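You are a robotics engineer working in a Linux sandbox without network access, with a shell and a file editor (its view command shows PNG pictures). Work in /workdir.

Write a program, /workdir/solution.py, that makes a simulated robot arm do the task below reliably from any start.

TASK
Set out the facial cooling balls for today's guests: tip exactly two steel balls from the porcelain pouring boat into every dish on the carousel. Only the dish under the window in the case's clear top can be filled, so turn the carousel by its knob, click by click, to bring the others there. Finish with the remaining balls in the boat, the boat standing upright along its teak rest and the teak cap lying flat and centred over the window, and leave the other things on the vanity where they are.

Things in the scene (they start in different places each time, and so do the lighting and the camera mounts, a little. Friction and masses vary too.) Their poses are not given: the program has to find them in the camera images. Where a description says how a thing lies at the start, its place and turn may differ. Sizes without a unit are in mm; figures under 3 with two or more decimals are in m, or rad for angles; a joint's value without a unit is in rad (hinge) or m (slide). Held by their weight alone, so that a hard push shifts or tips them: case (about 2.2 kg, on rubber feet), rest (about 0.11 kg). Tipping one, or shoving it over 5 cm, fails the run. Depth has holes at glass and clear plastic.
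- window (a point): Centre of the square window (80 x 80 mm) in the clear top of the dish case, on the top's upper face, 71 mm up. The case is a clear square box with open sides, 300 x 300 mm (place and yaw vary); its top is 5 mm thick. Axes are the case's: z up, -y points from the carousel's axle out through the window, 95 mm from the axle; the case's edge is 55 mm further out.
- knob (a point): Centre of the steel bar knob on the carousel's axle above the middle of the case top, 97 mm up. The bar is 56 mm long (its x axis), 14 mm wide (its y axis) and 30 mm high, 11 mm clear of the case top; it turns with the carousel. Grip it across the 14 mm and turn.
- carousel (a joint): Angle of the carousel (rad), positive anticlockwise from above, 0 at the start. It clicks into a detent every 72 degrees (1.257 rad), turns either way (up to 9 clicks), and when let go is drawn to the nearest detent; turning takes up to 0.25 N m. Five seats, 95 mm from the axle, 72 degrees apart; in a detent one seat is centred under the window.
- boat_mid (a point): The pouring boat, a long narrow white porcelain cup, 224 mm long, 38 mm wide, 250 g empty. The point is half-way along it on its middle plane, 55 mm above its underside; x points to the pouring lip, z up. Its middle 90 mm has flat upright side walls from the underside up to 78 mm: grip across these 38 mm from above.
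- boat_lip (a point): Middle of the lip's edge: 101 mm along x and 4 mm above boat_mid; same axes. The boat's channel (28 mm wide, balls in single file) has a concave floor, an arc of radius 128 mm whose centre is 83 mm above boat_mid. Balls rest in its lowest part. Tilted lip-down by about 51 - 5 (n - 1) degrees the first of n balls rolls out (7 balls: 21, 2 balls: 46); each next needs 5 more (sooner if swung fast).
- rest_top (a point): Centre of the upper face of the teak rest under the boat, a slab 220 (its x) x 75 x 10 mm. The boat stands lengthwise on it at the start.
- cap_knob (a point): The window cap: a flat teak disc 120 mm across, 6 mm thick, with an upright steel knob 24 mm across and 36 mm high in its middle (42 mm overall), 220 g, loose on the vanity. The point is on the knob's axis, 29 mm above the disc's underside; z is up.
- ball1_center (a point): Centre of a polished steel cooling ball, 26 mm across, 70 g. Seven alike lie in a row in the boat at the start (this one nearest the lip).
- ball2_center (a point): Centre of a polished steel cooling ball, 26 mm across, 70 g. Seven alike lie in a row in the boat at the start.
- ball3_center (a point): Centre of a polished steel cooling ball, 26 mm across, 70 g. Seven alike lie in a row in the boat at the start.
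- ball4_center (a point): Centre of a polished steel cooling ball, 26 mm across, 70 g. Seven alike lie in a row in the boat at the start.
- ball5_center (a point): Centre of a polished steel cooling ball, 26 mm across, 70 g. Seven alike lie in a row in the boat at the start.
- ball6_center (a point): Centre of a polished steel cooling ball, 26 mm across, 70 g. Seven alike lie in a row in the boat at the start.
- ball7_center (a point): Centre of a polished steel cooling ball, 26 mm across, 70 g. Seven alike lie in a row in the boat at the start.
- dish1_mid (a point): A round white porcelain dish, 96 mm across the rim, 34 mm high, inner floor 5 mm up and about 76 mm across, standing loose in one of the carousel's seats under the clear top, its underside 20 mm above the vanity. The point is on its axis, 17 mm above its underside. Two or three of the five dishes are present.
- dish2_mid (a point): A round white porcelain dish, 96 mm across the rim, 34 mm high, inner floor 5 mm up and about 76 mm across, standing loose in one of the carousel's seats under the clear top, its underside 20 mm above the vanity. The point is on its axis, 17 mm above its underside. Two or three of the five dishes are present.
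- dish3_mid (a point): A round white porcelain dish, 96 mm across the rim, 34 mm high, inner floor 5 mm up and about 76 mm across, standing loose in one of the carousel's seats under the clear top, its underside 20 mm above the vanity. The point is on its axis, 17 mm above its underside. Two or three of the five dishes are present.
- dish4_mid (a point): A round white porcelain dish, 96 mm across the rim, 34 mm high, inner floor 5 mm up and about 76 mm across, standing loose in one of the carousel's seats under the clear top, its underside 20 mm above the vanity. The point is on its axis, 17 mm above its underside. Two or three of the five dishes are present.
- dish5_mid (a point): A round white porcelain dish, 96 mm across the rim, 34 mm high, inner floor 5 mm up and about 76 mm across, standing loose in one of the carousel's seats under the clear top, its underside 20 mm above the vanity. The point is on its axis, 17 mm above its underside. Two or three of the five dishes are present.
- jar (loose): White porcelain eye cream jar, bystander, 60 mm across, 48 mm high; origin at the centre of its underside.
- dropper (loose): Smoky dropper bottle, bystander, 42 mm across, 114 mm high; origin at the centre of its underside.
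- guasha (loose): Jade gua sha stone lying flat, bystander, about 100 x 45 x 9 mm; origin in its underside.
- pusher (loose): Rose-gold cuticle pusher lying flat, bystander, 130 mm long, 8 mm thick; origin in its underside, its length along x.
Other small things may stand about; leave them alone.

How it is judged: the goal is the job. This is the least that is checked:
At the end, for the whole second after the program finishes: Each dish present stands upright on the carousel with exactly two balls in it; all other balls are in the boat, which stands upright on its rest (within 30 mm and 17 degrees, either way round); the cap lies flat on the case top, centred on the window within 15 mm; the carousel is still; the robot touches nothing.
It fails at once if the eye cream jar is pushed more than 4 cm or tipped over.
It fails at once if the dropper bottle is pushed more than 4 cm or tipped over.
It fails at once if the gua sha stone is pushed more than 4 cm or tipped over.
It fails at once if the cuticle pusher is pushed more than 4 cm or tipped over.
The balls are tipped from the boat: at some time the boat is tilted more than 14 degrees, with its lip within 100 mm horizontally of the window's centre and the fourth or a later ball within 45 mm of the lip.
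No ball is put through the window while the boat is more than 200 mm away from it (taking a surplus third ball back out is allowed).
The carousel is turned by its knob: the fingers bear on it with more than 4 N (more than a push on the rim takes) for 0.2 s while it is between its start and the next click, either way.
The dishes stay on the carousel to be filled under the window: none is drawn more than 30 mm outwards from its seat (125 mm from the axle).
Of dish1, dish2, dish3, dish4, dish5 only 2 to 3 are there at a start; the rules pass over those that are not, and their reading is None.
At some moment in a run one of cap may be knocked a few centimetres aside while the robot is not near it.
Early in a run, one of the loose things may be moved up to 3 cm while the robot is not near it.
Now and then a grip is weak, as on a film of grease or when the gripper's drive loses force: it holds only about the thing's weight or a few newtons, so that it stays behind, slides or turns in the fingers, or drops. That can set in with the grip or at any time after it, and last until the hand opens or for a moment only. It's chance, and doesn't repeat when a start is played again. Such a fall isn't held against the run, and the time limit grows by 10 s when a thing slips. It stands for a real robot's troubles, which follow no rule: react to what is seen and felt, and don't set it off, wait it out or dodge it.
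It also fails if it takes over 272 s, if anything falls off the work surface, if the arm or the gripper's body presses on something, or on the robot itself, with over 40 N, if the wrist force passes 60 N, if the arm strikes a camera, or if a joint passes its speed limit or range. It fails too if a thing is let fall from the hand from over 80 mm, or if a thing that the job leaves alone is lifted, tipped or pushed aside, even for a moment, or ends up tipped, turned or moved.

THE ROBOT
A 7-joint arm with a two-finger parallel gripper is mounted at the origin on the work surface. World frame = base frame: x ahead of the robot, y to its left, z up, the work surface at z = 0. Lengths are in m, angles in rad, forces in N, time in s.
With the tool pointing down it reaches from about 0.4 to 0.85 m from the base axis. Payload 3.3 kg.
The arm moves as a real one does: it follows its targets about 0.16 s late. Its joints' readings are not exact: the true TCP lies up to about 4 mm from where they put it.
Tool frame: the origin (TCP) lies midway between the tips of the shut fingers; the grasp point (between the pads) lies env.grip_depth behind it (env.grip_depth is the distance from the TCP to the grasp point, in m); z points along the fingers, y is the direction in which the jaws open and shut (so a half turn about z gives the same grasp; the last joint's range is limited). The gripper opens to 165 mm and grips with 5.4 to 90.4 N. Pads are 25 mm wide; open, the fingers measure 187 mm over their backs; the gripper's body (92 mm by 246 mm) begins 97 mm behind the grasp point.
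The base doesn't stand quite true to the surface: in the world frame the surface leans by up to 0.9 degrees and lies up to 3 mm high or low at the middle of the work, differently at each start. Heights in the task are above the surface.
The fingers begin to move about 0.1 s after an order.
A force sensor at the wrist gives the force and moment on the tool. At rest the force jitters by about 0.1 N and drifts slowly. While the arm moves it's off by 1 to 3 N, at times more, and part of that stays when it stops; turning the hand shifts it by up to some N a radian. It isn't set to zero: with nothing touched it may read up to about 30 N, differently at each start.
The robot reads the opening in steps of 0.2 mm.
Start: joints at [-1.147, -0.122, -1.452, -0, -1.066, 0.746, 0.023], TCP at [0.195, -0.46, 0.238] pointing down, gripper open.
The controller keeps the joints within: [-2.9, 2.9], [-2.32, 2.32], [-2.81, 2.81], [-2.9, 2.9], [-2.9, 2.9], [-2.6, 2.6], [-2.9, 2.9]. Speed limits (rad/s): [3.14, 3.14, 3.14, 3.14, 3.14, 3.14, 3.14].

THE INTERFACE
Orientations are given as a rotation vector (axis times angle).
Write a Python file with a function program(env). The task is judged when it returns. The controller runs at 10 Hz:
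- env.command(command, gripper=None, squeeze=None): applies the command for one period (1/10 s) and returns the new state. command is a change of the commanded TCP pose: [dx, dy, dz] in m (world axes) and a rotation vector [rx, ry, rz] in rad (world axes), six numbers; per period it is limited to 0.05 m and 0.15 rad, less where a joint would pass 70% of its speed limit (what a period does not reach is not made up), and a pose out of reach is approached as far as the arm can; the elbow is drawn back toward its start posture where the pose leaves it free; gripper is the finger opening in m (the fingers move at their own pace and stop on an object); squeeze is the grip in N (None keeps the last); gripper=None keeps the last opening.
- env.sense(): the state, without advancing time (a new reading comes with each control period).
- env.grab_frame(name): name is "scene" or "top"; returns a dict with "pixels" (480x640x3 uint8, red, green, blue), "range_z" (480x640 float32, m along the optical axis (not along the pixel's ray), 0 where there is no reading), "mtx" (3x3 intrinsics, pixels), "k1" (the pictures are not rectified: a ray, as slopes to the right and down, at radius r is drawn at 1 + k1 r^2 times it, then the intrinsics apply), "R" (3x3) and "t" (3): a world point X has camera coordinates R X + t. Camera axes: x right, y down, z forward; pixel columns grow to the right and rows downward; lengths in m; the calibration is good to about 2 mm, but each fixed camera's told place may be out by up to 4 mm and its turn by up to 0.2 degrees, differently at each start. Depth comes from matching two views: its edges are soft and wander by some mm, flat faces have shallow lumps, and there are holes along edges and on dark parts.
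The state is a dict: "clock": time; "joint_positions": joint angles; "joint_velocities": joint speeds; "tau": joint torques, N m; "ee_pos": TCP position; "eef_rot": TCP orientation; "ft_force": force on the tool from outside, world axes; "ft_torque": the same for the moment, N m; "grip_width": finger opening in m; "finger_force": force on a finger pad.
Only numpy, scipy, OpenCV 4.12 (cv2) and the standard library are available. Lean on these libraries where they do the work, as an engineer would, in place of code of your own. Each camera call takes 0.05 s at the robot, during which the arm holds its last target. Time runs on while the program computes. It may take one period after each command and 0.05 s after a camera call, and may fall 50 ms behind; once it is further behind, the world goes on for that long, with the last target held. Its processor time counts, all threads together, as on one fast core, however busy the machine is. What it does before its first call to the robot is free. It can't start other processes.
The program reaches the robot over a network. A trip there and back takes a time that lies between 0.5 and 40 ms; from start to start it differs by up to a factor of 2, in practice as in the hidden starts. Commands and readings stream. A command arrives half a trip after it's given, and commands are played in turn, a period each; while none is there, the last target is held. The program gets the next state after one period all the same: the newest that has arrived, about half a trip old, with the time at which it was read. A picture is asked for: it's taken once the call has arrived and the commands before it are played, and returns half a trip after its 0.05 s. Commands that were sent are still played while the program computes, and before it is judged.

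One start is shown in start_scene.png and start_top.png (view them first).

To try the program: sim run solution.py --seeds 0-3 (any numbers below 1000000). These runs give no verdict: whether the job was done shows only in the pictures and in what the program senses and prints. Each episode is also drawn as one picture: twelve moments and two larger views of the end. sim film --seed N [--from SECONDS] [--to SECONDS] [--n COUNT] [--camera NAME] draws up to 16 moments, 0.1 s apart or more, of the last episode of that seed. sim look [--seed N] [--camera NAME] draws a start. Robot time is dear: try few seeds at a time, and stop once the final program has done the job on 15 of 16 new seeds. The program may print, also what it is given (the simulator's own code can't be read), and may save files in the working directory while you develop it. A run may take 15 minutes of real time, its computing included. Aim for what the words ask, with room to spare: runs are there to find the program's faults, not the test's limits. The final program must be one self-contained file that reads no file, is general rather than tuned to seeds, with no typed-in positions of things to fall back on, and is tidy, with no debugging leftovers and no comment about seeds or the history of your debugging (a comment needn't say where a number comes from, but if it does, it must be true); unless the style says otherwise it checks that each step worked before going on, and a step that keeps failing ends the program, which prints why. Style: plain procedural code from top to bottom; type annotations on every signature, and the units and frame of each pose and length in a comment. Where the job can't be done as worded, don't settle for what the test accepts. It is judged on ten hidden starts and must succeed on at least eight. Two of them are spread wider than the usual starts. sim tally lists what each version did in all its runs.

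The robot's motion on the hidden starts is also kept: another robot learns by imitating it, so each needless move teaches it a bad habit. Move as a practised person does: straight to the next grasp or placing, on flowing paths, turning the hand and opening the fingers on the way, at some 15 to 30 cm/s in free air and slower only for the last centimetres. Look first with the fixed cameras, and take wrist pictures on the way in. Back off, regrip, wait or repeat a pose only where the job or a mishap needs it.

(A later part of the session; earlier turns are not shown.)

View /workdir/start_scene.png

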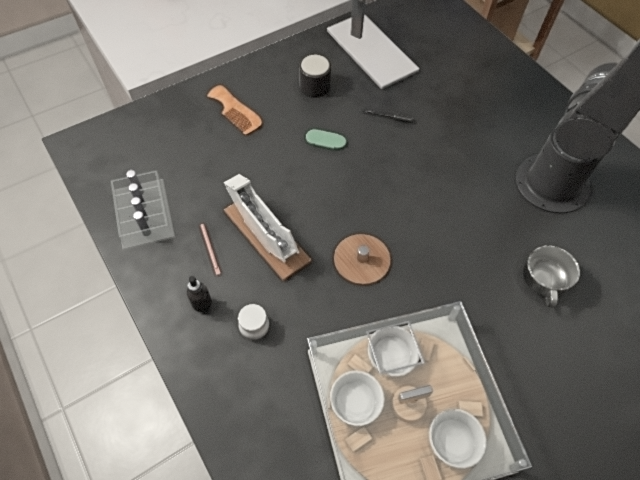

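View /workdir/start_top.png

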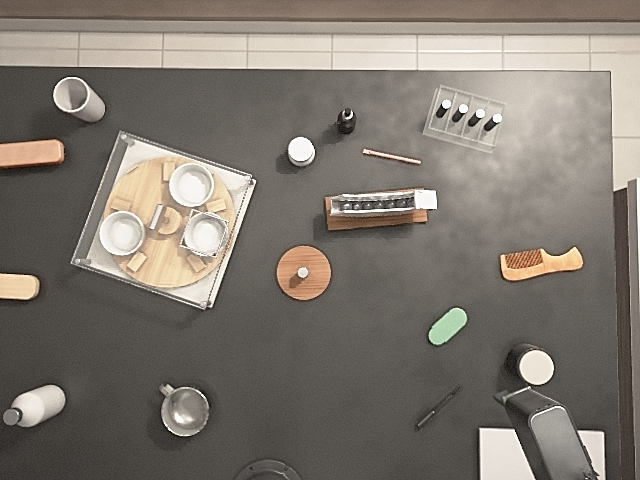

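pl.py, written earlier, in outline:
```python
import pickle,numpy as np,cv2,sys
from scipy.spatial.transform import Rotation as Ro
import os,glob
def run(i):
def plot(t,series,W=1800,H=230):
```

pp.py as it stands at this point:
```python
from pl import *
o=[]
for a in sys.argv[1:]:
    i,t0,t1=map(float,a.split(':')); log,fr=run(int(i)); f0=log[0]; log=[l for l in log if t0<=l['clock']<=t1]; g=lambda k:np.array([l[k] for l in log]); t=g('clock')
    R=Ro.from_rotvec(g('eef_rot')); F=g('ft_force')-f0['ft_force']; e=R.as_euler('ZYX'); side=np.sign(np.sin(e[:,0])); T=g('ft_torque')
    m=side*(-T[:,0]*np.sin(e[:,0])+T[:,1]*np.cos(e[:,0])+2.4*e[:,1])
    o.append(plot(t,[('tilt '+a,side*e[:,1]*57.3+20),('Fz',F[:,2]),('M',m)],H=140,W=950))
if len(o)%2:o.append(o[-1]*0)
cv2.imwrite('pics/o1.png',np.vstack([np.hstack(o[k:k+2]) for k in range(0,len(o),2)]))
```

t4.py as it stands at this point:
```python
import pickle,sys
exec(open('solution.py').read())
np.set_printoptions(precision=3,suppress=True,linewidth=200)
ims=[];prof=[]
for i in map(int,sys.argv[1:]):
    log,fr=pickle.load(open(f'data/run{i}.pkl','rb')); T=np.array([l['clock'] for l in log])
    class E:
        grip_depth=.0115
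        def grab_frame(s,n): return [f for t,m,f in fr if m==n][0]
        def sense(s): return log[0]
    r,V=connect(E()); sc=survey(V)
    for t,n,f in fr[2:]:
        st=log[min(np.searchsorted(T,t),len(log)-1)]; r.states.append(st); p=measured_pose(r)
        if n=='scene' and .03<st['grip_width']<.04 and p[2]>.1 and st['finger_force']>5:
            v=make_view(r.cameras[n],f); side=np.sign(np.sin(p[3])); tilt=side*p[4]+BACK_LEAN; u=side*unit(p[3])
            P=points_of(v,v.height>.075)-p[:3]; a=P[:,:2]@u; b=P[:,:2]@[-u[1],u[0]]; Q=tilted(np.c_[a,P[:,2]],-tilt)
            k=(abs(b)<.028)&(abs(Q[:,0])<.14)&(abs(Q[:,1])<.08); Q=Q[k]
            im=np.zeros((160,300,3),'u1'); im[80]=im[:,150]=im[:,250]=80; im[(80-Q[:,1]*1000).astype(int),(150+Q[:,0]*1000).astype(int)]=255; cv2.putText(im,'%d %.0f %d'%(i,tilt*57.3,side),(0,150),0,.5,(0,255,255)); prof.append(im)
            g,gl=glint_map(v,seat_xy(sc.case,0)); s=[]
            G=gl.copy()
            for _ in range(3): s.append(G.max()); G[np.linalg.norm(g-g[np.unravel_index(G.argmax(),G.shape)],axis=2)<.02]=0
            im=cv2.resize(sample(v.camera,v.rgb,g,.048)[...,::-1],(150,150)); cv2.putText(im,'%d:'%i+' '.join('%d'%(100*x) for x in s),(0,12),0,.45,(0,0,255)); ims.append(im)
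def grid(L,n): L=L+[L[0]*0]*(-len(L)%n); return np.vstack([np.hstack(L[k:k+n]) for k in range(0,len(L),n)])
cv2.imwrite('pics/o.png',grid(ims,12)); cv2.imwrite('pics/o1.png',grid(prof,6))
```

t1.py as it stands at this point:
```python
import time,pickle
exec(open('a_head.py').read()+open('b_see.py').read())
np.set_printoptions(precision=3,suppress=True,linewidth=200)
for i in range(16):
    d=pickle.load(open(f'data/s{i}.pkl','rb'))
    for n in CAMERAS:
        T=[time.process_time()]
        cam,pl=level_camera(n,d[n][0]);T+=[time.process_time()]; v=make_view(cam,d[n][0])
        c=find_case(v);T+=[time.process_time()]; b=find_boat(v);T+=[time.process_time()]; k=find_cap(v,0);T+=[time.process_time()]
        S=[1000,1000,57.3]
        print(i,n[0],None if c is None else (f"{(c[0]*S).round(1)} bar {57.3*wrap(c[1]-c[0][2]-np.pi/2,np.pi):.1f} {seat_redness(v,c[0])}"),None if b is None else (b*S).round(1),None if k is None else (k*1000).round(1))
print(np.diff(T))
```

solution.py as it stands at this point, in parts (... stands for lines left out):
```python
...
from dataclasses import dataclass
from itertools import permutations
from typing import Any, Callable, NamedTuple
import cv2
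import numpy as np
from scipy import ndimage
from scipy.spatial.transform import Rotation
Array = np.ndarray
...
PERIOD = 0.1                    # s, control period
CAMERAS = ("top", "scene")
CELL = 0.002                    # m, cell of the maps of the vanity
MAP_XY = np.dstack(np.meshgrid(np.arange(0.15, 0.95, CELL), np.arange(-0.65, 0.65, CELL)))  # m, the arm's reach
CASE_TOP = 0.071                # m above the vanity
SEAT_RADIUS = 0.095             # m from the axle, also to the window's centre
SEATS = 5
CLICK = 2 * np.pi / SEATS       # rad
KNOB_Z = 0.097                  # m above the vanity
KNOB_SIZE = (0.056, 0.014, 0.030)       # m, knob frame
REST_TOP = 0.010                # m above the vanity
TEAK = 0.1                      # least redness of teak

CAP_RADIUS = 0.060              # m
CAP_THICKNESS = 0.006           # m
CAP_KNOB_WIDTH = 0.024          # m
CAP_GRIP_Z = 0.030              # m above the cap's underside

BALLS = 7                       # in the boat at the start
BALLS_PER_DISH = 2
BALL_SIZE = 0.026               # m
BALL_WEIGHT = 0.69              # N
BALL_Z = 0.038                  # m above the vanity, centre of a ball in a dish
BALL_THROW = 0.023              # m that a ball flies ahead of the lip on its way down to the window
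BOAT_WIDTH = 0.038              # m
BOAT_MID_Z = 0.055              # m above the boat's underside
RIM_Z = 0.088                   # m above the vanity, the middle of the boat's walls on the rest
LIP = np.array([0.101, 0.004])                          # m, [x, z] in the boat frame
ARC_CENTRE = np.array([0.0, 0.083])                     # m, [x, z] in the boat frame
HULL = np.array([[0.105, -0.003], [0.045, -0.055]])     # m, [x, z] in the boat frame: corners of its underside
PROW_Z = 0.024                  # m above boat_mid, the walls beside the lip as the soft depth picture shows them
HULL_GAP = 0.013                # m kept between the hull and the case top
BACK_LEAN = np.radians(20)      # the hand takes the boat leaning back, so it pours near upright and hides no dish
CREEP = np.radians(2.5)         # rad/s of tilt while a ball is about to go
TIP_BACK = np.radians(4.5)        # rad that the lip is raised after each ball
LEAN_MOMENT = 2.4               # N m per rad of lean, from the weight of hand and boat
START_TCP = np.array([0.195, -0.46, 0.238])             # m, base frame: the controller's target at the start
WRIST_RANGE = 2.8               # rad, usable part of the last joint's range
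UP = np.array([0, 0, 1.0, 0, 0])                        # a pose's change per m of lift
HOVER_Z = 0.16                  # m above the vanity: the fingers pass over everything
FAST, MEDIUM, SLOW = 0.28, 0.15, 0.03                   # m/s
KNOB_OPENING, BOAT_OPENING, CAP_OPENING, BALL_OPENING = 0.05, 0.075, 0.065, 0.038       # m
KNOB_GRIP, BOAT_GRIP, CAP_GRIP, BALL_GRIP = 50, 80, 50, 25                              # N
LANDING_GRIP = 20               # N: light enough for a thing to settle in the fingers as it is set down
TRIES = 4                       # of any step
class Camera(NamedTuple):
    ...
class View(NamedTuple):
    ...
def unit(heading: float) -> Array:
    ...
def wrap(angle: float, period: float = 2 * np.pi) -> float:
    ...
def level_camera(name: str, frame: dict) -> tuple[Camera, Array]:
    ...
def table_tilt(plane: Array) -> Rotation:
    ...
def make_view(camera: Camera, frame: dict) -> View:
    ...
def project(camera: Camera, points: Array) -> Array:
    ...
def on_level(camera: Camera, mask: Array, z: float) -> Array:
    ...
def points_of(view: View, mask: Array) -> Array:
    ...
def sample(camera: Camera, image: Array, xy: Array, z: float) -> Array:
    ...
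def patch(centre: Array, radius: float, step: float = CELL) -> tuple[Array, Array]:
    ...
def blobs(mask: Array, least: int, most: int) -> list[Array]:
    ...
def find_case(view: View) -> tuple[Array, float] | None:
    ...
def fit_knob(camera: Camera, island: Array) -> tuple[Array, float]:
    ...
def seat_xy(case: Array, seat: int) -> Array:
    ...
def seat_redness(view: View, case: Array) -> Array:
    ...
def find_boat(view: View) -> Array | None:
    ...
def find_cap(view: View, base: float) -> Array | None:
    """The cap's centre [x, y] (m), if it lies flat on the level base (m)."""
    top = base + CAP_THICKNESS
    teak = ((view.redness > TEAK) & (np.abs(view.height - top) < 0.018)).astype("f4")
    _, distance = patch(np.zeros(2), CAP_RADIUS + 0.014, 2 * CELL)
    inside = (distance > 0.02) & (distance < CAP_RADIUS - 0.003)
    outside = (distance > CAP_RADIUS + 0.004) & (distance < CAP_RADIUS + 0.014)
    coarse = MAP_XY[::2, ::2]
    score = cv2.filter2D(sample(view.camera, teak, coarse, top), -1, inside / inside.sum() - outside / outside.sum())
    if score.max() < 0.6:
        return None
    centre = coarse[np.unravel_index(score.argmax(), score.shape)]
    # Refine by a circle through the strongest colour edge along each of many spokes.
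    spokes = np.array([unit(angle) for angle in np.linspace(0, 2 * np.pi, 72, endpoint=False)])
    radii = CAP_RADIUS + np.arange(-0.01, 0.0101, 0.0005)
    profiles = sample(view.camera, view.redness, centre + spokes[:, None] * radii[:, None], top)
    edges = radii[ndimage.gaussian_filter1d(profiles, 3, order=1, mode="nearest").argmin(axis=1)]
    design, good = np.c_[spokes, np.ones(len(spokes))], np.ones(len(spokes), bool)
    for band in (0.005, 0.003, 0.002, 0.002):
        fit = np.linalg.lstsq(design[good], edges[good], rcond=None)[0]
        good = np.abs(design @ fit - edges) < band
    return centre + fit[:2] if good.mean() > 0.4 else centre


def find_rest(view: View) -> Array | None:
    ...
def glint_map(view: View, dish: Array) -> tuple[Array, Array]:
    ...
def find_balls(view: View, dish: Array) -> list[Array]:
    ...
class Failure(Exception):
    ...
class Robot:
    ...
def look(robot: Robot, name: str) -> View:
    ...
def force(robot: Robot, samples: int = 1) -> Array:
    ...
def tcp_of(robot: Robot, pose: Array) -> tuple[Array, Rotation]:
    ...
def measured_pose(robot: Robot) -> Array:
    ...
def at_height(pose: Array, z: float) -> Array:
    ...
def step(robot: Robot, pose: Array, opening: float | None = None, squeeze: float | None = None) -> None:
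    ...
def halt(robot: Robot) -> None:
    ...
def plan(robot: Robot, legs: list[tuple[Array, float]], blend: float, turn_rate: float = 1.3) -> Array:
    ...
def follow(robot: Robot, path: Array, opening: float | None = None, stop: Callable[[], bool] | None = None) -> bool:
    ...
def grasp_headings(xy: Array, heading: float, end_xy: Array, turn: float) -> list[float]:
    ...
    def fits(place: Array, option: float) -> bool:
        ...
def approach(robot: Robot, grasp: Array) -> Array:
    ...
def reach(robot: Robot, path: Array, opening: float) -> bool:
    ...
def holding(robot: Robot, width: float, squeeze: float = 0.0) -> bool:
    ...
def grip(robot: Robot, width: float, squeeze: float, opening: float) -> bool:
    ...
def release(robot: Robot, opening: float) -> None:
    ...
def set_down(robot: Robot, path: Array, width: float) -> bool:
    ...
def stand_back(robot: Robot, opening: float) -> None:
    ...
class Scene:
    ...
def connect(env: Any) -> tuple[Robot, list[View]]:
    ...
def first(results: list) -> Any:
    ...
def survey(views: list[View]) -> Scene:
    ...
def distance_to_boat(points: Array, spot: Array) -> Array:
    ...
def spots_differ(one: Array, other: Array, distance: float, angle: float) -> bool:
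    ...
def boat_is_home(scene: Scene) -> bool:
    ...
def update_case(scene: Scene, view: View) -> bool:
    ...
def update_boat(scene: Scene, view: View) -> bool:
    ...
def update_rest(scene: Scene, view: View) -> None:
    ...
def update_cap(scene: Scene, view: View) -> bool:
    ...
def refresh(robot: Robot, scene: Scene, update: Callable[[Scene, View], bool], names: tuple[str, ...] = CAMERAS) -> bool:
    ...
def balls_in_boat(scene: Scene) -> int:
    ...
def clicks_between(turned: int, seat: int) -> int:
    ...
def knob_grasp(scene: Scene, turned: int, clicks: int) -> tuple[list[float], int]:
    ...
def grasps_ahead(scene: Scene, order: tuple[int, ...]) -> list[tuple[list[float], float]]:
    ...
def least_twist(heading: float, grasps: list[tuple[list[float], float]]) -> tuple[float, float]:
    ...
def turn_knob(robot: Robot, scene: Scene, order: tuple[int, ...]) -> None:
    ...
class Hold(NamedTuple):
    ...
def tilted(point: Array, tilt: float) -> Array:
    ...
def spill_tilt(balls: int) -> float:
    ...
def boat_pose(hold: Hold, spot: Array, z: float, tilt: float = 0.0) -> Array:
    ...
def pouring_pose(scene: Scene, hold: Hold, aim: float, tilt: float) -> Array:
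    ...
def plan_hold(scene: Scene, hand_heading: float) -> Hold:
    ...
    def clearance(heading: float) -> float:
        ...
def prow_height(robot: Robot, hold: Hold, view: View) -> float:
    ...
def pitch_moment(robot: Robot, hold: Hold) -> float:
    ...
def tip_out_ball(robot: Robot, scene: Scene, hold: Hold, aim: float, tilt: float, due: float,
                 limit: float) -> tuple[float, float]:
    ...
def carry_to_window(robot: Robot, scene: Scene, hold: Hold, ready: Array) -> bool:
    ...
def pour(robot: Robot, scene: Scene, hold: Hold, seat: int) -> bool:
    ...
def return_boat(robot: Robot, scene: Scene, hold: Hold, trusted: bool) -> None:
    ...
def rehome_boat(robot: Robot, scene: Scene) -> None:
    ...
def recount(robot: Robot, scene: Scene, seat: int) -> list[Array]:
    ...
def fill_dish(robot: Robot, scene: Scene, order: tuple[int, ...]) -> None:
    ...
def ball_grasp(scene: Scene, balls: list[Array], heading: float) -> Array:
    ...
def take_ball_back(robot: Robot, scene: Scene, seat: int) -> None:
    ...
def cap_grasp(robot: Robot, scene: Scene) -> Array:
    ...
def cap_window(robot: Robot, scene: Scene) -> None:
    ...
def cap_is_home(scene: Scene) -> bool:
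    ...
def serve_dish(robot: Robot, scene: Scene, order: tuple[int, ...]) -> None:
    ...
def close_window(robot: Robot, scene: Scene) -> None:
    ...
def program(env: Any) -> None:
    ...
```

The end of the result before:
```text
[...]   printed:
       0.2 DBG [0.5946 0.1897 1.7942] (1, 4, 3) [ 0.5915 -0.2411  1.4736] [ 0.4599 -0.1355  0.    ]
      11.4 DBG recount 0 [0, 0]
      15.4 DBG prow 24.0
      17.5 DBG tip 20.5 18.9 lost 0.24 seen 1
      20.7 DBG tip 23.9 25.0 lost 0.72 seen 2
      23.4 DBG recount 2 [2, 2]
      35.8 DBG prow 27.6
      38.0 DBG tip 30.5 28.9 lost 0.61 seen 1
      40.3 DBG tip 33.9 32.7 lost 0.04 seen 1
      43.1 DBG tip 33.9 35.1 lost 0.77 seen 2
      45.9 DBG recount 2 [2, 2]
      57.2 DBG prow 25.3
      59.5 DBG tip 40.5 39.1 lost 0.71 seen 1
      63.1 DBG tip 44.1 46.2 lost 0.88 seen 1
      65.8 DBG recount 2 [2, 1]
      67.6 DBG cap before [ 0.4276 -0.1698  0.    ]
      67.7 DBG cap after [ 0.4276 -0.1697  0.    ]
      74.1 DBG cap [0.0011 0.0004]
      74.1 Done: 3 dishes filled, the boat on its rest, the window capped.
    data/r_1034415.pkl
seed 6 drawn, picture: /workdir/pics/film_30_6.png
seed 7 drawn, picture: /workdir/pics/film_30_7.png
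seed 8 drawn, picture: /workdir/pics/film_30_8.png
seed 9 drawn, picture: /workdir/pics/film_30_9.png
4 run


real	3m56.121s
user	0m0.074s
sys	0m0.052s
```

```bash
cd /workdir; ls data; sim film --seed 8 --from 55.6 --to 57.2 --n 12 --camera scene; sed -i "s/log,fr=pickle.load(open(f'data\/run{i}.pkl','rb'))/log,fr=run(i)/; 1a from pl import run" t4.py; python3 t4.py 6 7 9; python3 pp.py 6:6.3:13 6:28.3:33.6 6:49:52 7:27.4:33 7:49.6:55.4 9:15.4:20.7 9:35.8:43.1 9:57.2:63.1; cp pics/o.png pics/o2.png; python3 pl.py 9 9 14
```

View /workdir/pics/part_4_8.png

View /workdir/pics/o2.png

View /workdir/pics/o1.png

View /workdir/pics/o.png

```text
run0.pkl
run1.pkl
run2.pkl
run3.pkl
run4.pkl
run5.pkl
run6.pkl
run7.pkl
run9.pkl
s0.pkl
s1.pkl
s10.pkl
s11.pkl
s12.pkl
s13.pkl
s14.pkl
s15.pkl
s2.pkl
s3.pkl
s4.pkl
s5.pkl
s6.pkl
s7.pkl
s8.pkl
s9.pkl
picture: /workdir/pics/part_4_8.png
```

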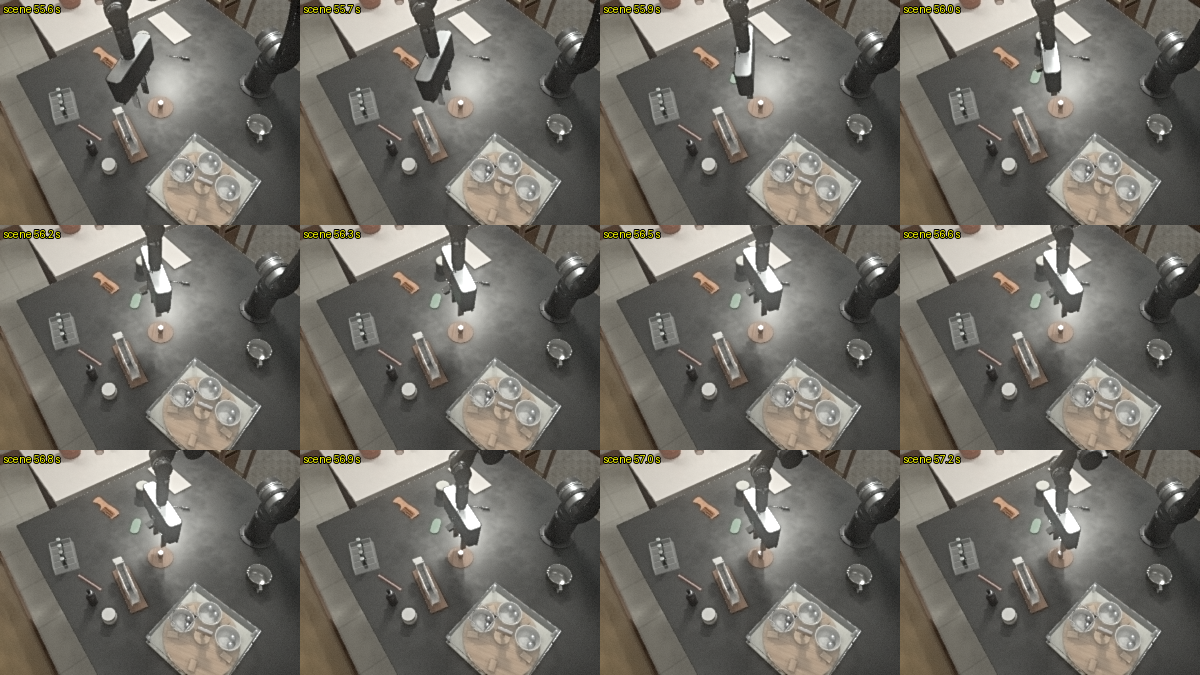

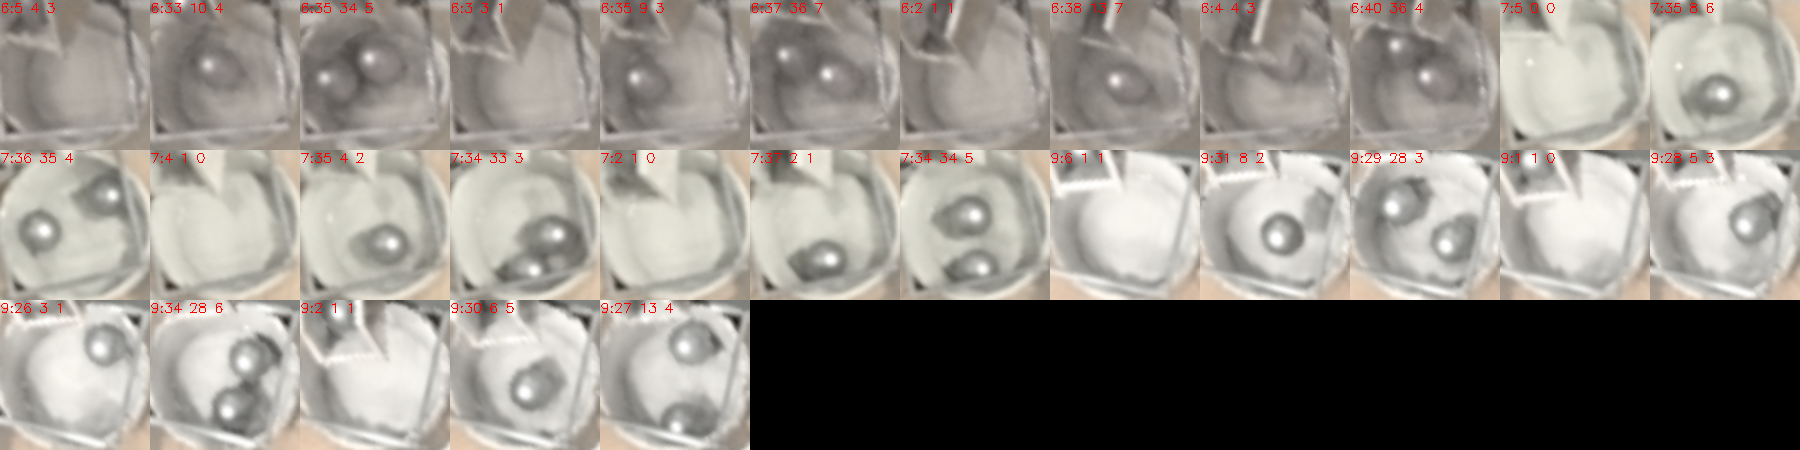

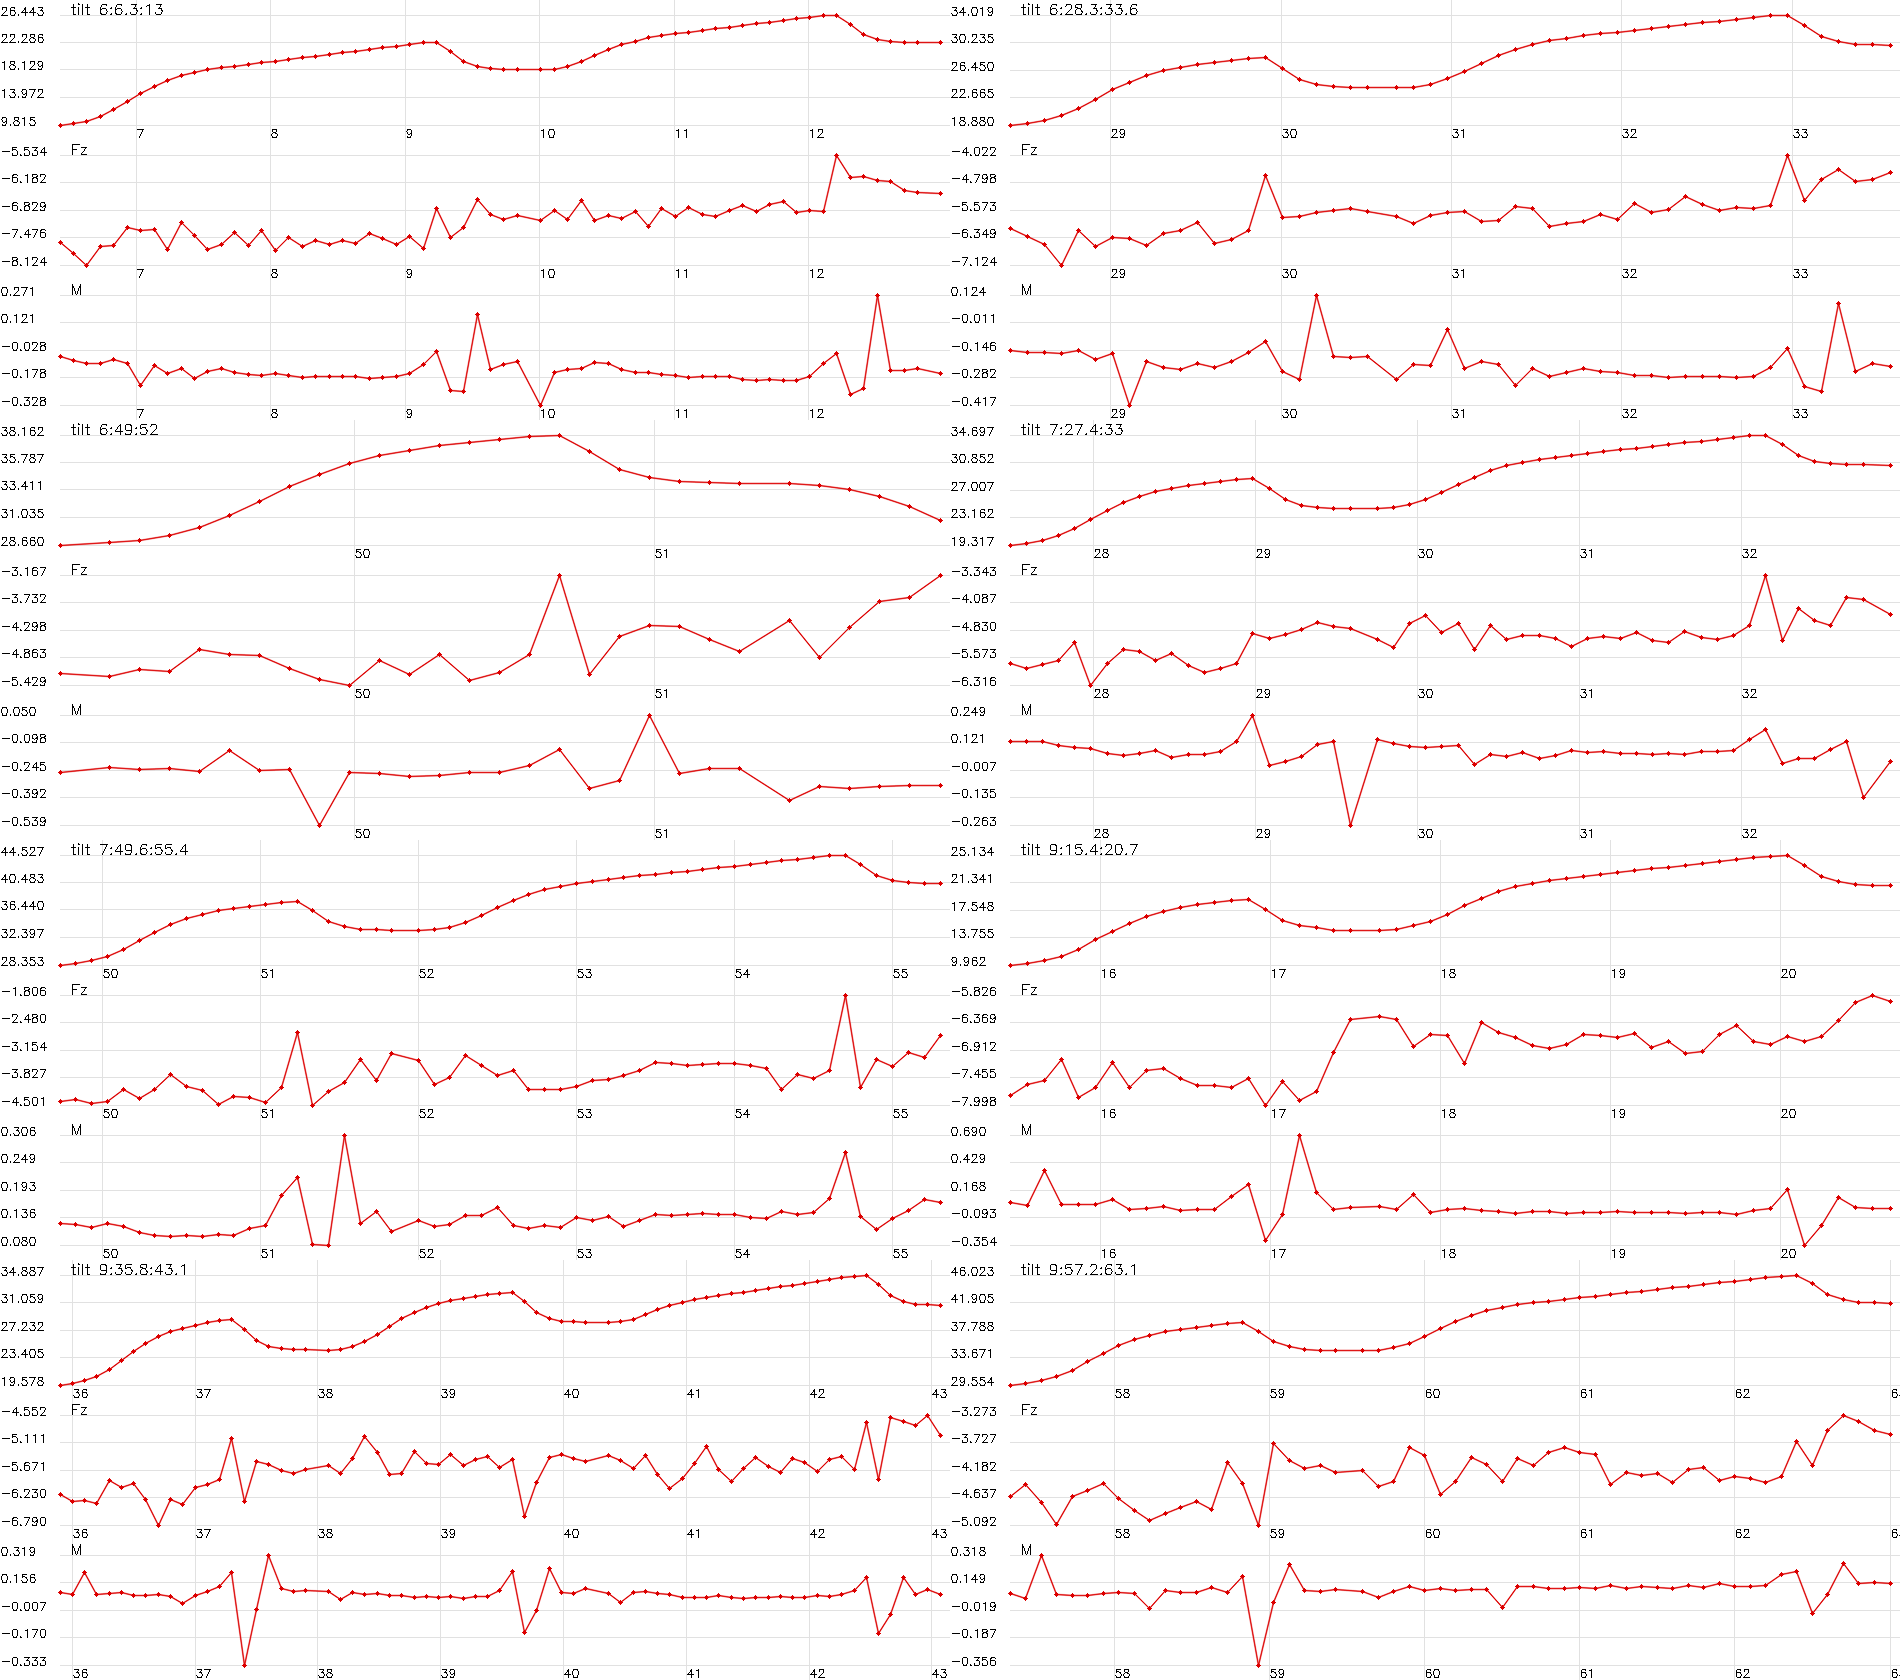

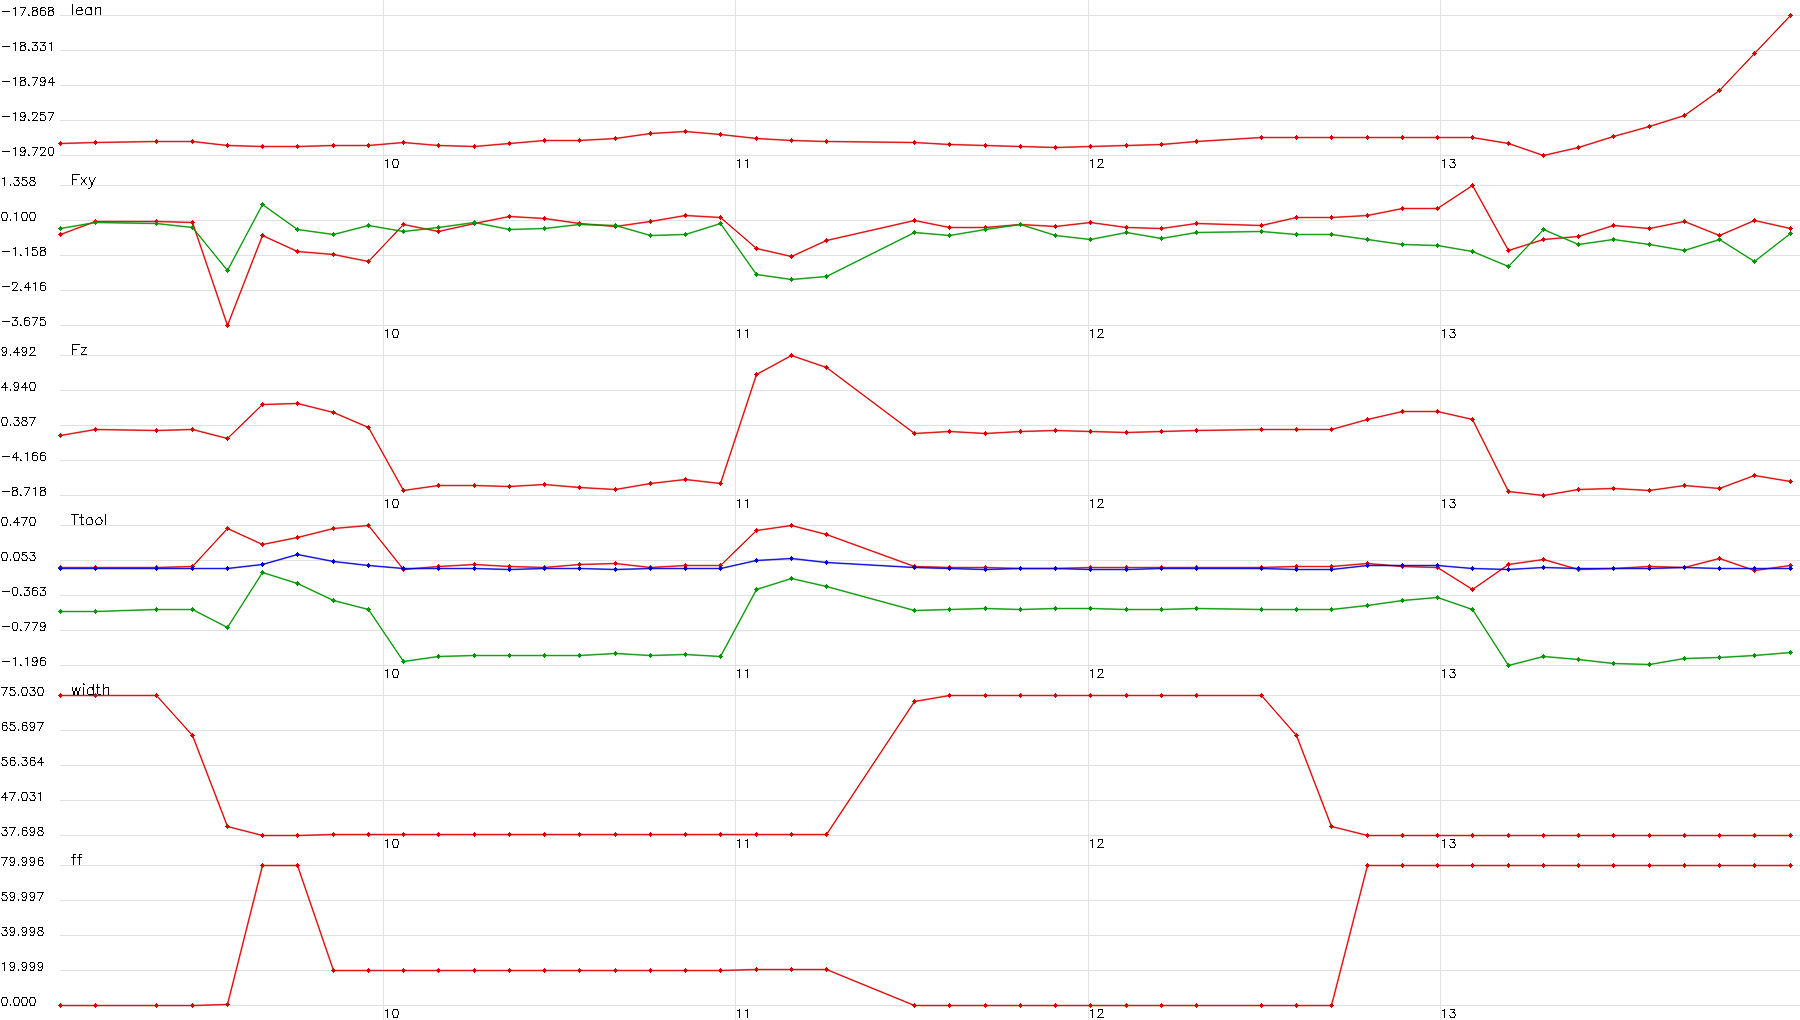

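```bash
cd /workdir; python3 - <<'E'
def rep(f,*pairs):
    s=open(f).read()
    for a,b in pairs:
        assert s.count(a)==1,(f,a,s.count(a)); s=s.replace(a,b)
    open(f,'w').write(s)
s=open('b_see.py').read()
a=s.index('    teak = ((view.redness'); b=s.index('    centre = coarse[')
s=s[:a]+'''    teak = (view.redness > TEAK) & (np.abs(view.height - top) < 0.02)
    in_sight = ~(view.height > top + 0.05)
    coarse = MAP_XY[::2, ::2]
    maps = sample(view.camera, np.dstack([teak, in_sight]).astype("f4"), coarse, top)
    _, distance = patch(np.zeros(2), CAP_RADIUS + 0.014, 2 * CELL)
    shares = []         # of teak in what can be seen of the disc, and of a ring around it
    for inner, outer in ((0.02, CAP_RADIUS - 0.003), (CAP_RADIUS + 0.004, CAP_RADIUS + 0.014)):
        ring = (distance > inner) & (distance < outer)
        sums = cv2.filter2D(maps, -1, ring / ring.sum())
        shares.append(sums[..., 0] / np.maximum(sums[..., 1], 0.6))
    score = shares[0] - shares[1]
    if score.max() < 0.62:
        return None
'''+s[b:]
open('b_see.py','w').write(s)
rep('a_head.py',('TEAK = 0.1 ','TEAK = 0.06'))
E
cat a_head.py b_see.py c_move.py d_task.py > solution.py
cat > t6.py <<'E'
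import pickle,sys
from pl import run
src=open('solution.py').read().replace("    if score.max() < 0.62:","    global SC; SC=score.max()\n    if score.max() < 0.62:")
exec(src)
np.set_printoptions(precision=3,suppress=True,linewidth=200)
log,fr=run(9)
for l in log:
    if 9.4<l['clock']<10.2: print(round(l['clock'],2),l['finger_force'],l['grip_width'],l['cmd']*1000)
for i in range(16):
    d=pickle.load(open(f'data/s{i}.pkl','rb')); o=[]
    for n in CAMERAS:
        cam,pl=level_camera(n,d[n][0]); v=make_view(cam,d[n][0]); k=find_cap(v,0); a=SC; find_cap(v,CASE_TOP); o+=[k,round(a,2),round(SC,2),find_rest(v)]
    print(i,*o)
def scores(view,dish,rank,radii):
    grid, distance = patch(dish, 0.045, 0.001)
    grey = sample(view.camera, cv2.cvtColor(view.rgb, cv2.COLOR_RGB2GRAY), grid, BALL_Z + 0.01).astype("f4")
    grey = cv2.GaussianBlur(grey, (0, 0), 1.3) + 1
    G=np.min([1-np.sort([np.roll(grey, np.round(r * unit(angle)).astype(int), (0, 1)) for angle in np.arange(16) * np.pi / 8],axis=0)[rank]/grey for r in radii],axis=0)*(distance<.034)
    s=[]
    for _ in range(3): s.append(G.max()); G[np.linalg.norm(grid-grid[np.unravel_index(G.argmax(),G.shape)],axis=2)<.02]=0
    return s
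V=[(-3,[8]),(-1,[8]),(-2,[7]),(-3,[6]),(-3,[6,8]),(-2,[6,9]),(-4,[6,9])]; R={n:[] for n in CAMERAS}
for i in (0,1,2,3,5,6,7,9):
    log,fr=run(i); T=np.array([l['clock'] for l in log])
    class E:
        grip_depth=.0115
        def grab_frame(s,n): return [f for t,m,f in fr if m==n][0]
        def sense(s): return log[0]
    r,W=connect(E()); sc=survey(W); o=[]
    for t,n,f in fr[2:]:
        st=log[min(np.searchsorted(T,t),len(log)-1)]; v=make_view(r.cameras[n],f)
        if t>T[-1]-14: find_cap(v,0); a=SC; find_cap(v,CASE_TOP); o.append('%s%.0f:%.2f/%.2f'%(n[0],t,a,SC))
        if t<T[-1]-6 and (n=='scene' or st['ee_pos'][1]<-.08) and st['ee_pos'][1]<.1:
            update_case(sc,v); R[n].append([scores(v,seat_xy(sc.case,0),*x) for x in V])
    print(i,*o)
for n in CAMERAS:
  A=np.array(R[n])
  for k,x in enumerate(V):
    s=np.sort(A[:,k].ravel()); print(n,x,np.histogram(s,np.arange(.06,.42,.02))[0])
E
python3 t6.py
```

```text
9.46 0.0 0.064233 [0. 0. 0. 0. 0. 0.]
9.56 0.32232820987701416 0.039894 [0. 0. 0. 0. 0. 0.]
9.66 79.93182420730591 0.037698 [0. 0. 0. 0. 0. 0.]
9.76 79.99640464782715 0.037698 [ 0.011  0.005  1.2   -0.     0.     0.   ]
9.86 19.940960705280304 0.037881 [0.027 0.012 3.    0.    0.    0.   ]
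9.96 19.996686279773712 0.037881 [0.022 0.01  2.46  0.    0.    0.   ]
10.06 19.973559379577637 0.037881 [0.015 0.007 1.65  0.    0.    0.   ]
10.16 19.973443150520325 0.037881 [0.007 0.003 0.82  0.    0.    0.   ]
0 [ 0.457 -0.267] 0.96 0.04 None [ 0.447 -0.27 ] 0.73 0.05 [ 0.561 -0.144  1.684]
1 [ 0.404 -0.137] 0.96 0.02 [ 0.584 -0.282  1.58 ] [ 0.408 -0.141] 0.86 0.06 [ 0.588 -0.287  1.585]
2 [ 0.432 -0.29 ] 0.92 0.03 [ 0.553 -0.357  1.39 ] [ 0.426 -0.286] 0.78 0.03 None
3 [ 0.513 -0.181] 0.95 0.05 None [ 0.513 -0.179] 0.84 0.02 [ 0.646 -0.228  1.327]
4 [ 0.443 -0.297] 0.96 0.04 [ 0.587 -0.335  1.581] [ 0.446 -0.294] 0.81 0.05 [ 0.591 -0.328  1.588]
5 [ 0.437 -0.333] 0.96 0.05 None [ 0.44  -0.335] 0.86 0.03 [ 0.636 -0.149  1.7  ]
6 [ 0.463 -0.072] 0.95 0.04 [ 0.565 -0.333  1.805] [ 0.468 -0.07 ] 0.88 0.01 [ 0.576 -0.328  1.872]
7 [ 0.433 -0.174] 0.96 0.06 [ 0.591 -0.315  1.572] [ 0.431 -0.171] 0.83 0.0 [ 0.591 -0.312  1.586]
8 [ 0.441 -0.204] 0.97 0.02 None [ 0.447 -0.201] 0.93 0.03 [ 0.673 -0.111  1.403]
9 [ 0.464 -0.136] 0.95 0.05 None [ 0.457 -0.134] 0.85 0.06 [ 0.588 -0.241  1.515]
10 [ 0.428 -0.078] 0.93 0.03 [ 0.54  -0.18   1.359] [ 0.428 -0.077] 0.8 0.03 [ 0.54  -0.179  1.365]
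11 [ 0.494 -0.129] 0.93 0.02 None [ 0.497 -0.129] 0.93 0.05 [ 0.624 -0.244  1.559]
12 [ 0.379 -0.23 ] 0.92 0.03 [ 0.568 -0.217  1.742] [ 0.382 -0.231] 0.8 0.04 [ 0.57  -0.216  1.743]
13 [ 0.441 -0.117] 0.95 0.03 None [ 0.437 -0.117] 0.88 0.05 [ 0.634 -0.229  1.607]
14 [ 0.36  -0.289] 0.95 0.03 None [ 0.363 -0.286] 0.8 0.01 [ 0.573 -0.209  1.839]
15 [ 0.441 -0.193] 0.97 0.03 None [ 0.441 -0.193] 0.84 0.04 [ 0.583 -0.206  1.425]
0 s40:0.78/0.02 s42:0.71/0.01 t45:0.54/0.05 s45:0.72/0.02 s45:0.66/0.05 t45:0.55/0.05 s53:0.60/0.98 s53:0.60/0.98 t53:0.55/0.05
1 s45:0.62/0.01 t48:0.96/0.06 s48:0.84/0.04 s48:0.83/0.09 s57:0.59/0.91 s57:0.58/0.93 t57:0.56/0.25
2 s41:0.73/0.00 s43:0.82/0.01 t47:0.94/0.04 s47:0.80/0.06 s47:0.80/0.03 s52:0.70/0.02 s53:0.71/0.03 t53:0.58/0.04
3 s56:0.71/0.01 t59:0.97/0.05 s59:0.81/0.03 s59:0.82/0.02 s67:0.60/0.97 s67:0.60/0.96 t67:0.56/0.05
5 t46:0.84/0.05 s46:0.48/0.02 s47:0.48/0.08 s48:0.83/0.02 s52:0.85/0.02 s52:0.85/0.01 s59:0.60/0.98 s59:0.60/0.98 s59:0.60/0.99 t59:0.55/0.27
6 s59:0.63/0.02 s62:0.63/0.02 t65:0.92/0.04 s65:0.90/0.06 s66:0.90/0.05 s67:0.90/0.01 s73:0.59/0.98 s73:0.58/0.97 s73:0.58/0.97 t73:0.56/0.79
7 s55:0.71/0.01 t58:0.96/0.05 s58:0.84/0.02 s59:0.82/0.01 s60:0.84/0.01 s67:0.60/0.97 s67:0.60/0.97 t67:0.55/0.41 s67:0.60/0.97 t67:0.55/0.43
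9 s63:0.61/0.03 t66:0.93/0.04 s66:0.84/0.06 s66:0.85/0.09 s68:0.86/0.05 s74:0.59/0.95 s74:0.58/0.97 s74:0.59/0.96 t74:0.55/0.04
top (-3, [8]) [3 2 1 1 0 0 1 0 0 0 1 2 4 6 5 6 9]
top (-1, [8]) [ 2  2  0  0  0  1  0  0  0  6  4  6  4 10  3  4  2]
top (-2, [7]) [2 1 1 1 0 1 3 2 3 3 7 5 5 8 2 0 2]
top (-3, [6]) [2 4 0 1 0 2 2 5 7 6 3 8 2 4 3 0 0]
top (-3, [6, 8]) [2 1 0 1 0 2 2 5 7 6 3 8 2 4 3 0 0]
top (-2, [6, 9]) [2 1 0 0 6 2 2 8 5 4 8 2 2 2 1 0 0]
top (-4, [6, 9]) [2 2 0 1 0 1 0 1 3 5 9 4 7 3 5 3 1]
scene (-3, [8]) [19 11  6  7  2  0  4  1  1  3  5 12 16 15 38 15 10]
scene (-1, [8]) [ 4  4  1  0  0  0  0  0  4 11 14 13 31 28 11  3  1]
scene (-2, [7]) [19 10  5  1  1  1  1  1  6 15 15 30 21 21  6  1  0]
scene (-3, [6]) [21 12  8  1  2  0  1  7  9 21 23 18 22 15  2  0  0]
scene (-3, [6, 8]) [12 15  2  0  2  0  1  7  9 21 23 21 21 13  2  0  0]
scene (-2, [6, 9]) [10  2  1  0  1  0  4  7 15 26 28 20 14  1  1  0  0]
scene (-4, [6, 9]) [24 11 11  4  2  0  1  3  5  9 20 28 20 27  5  1  0]
```

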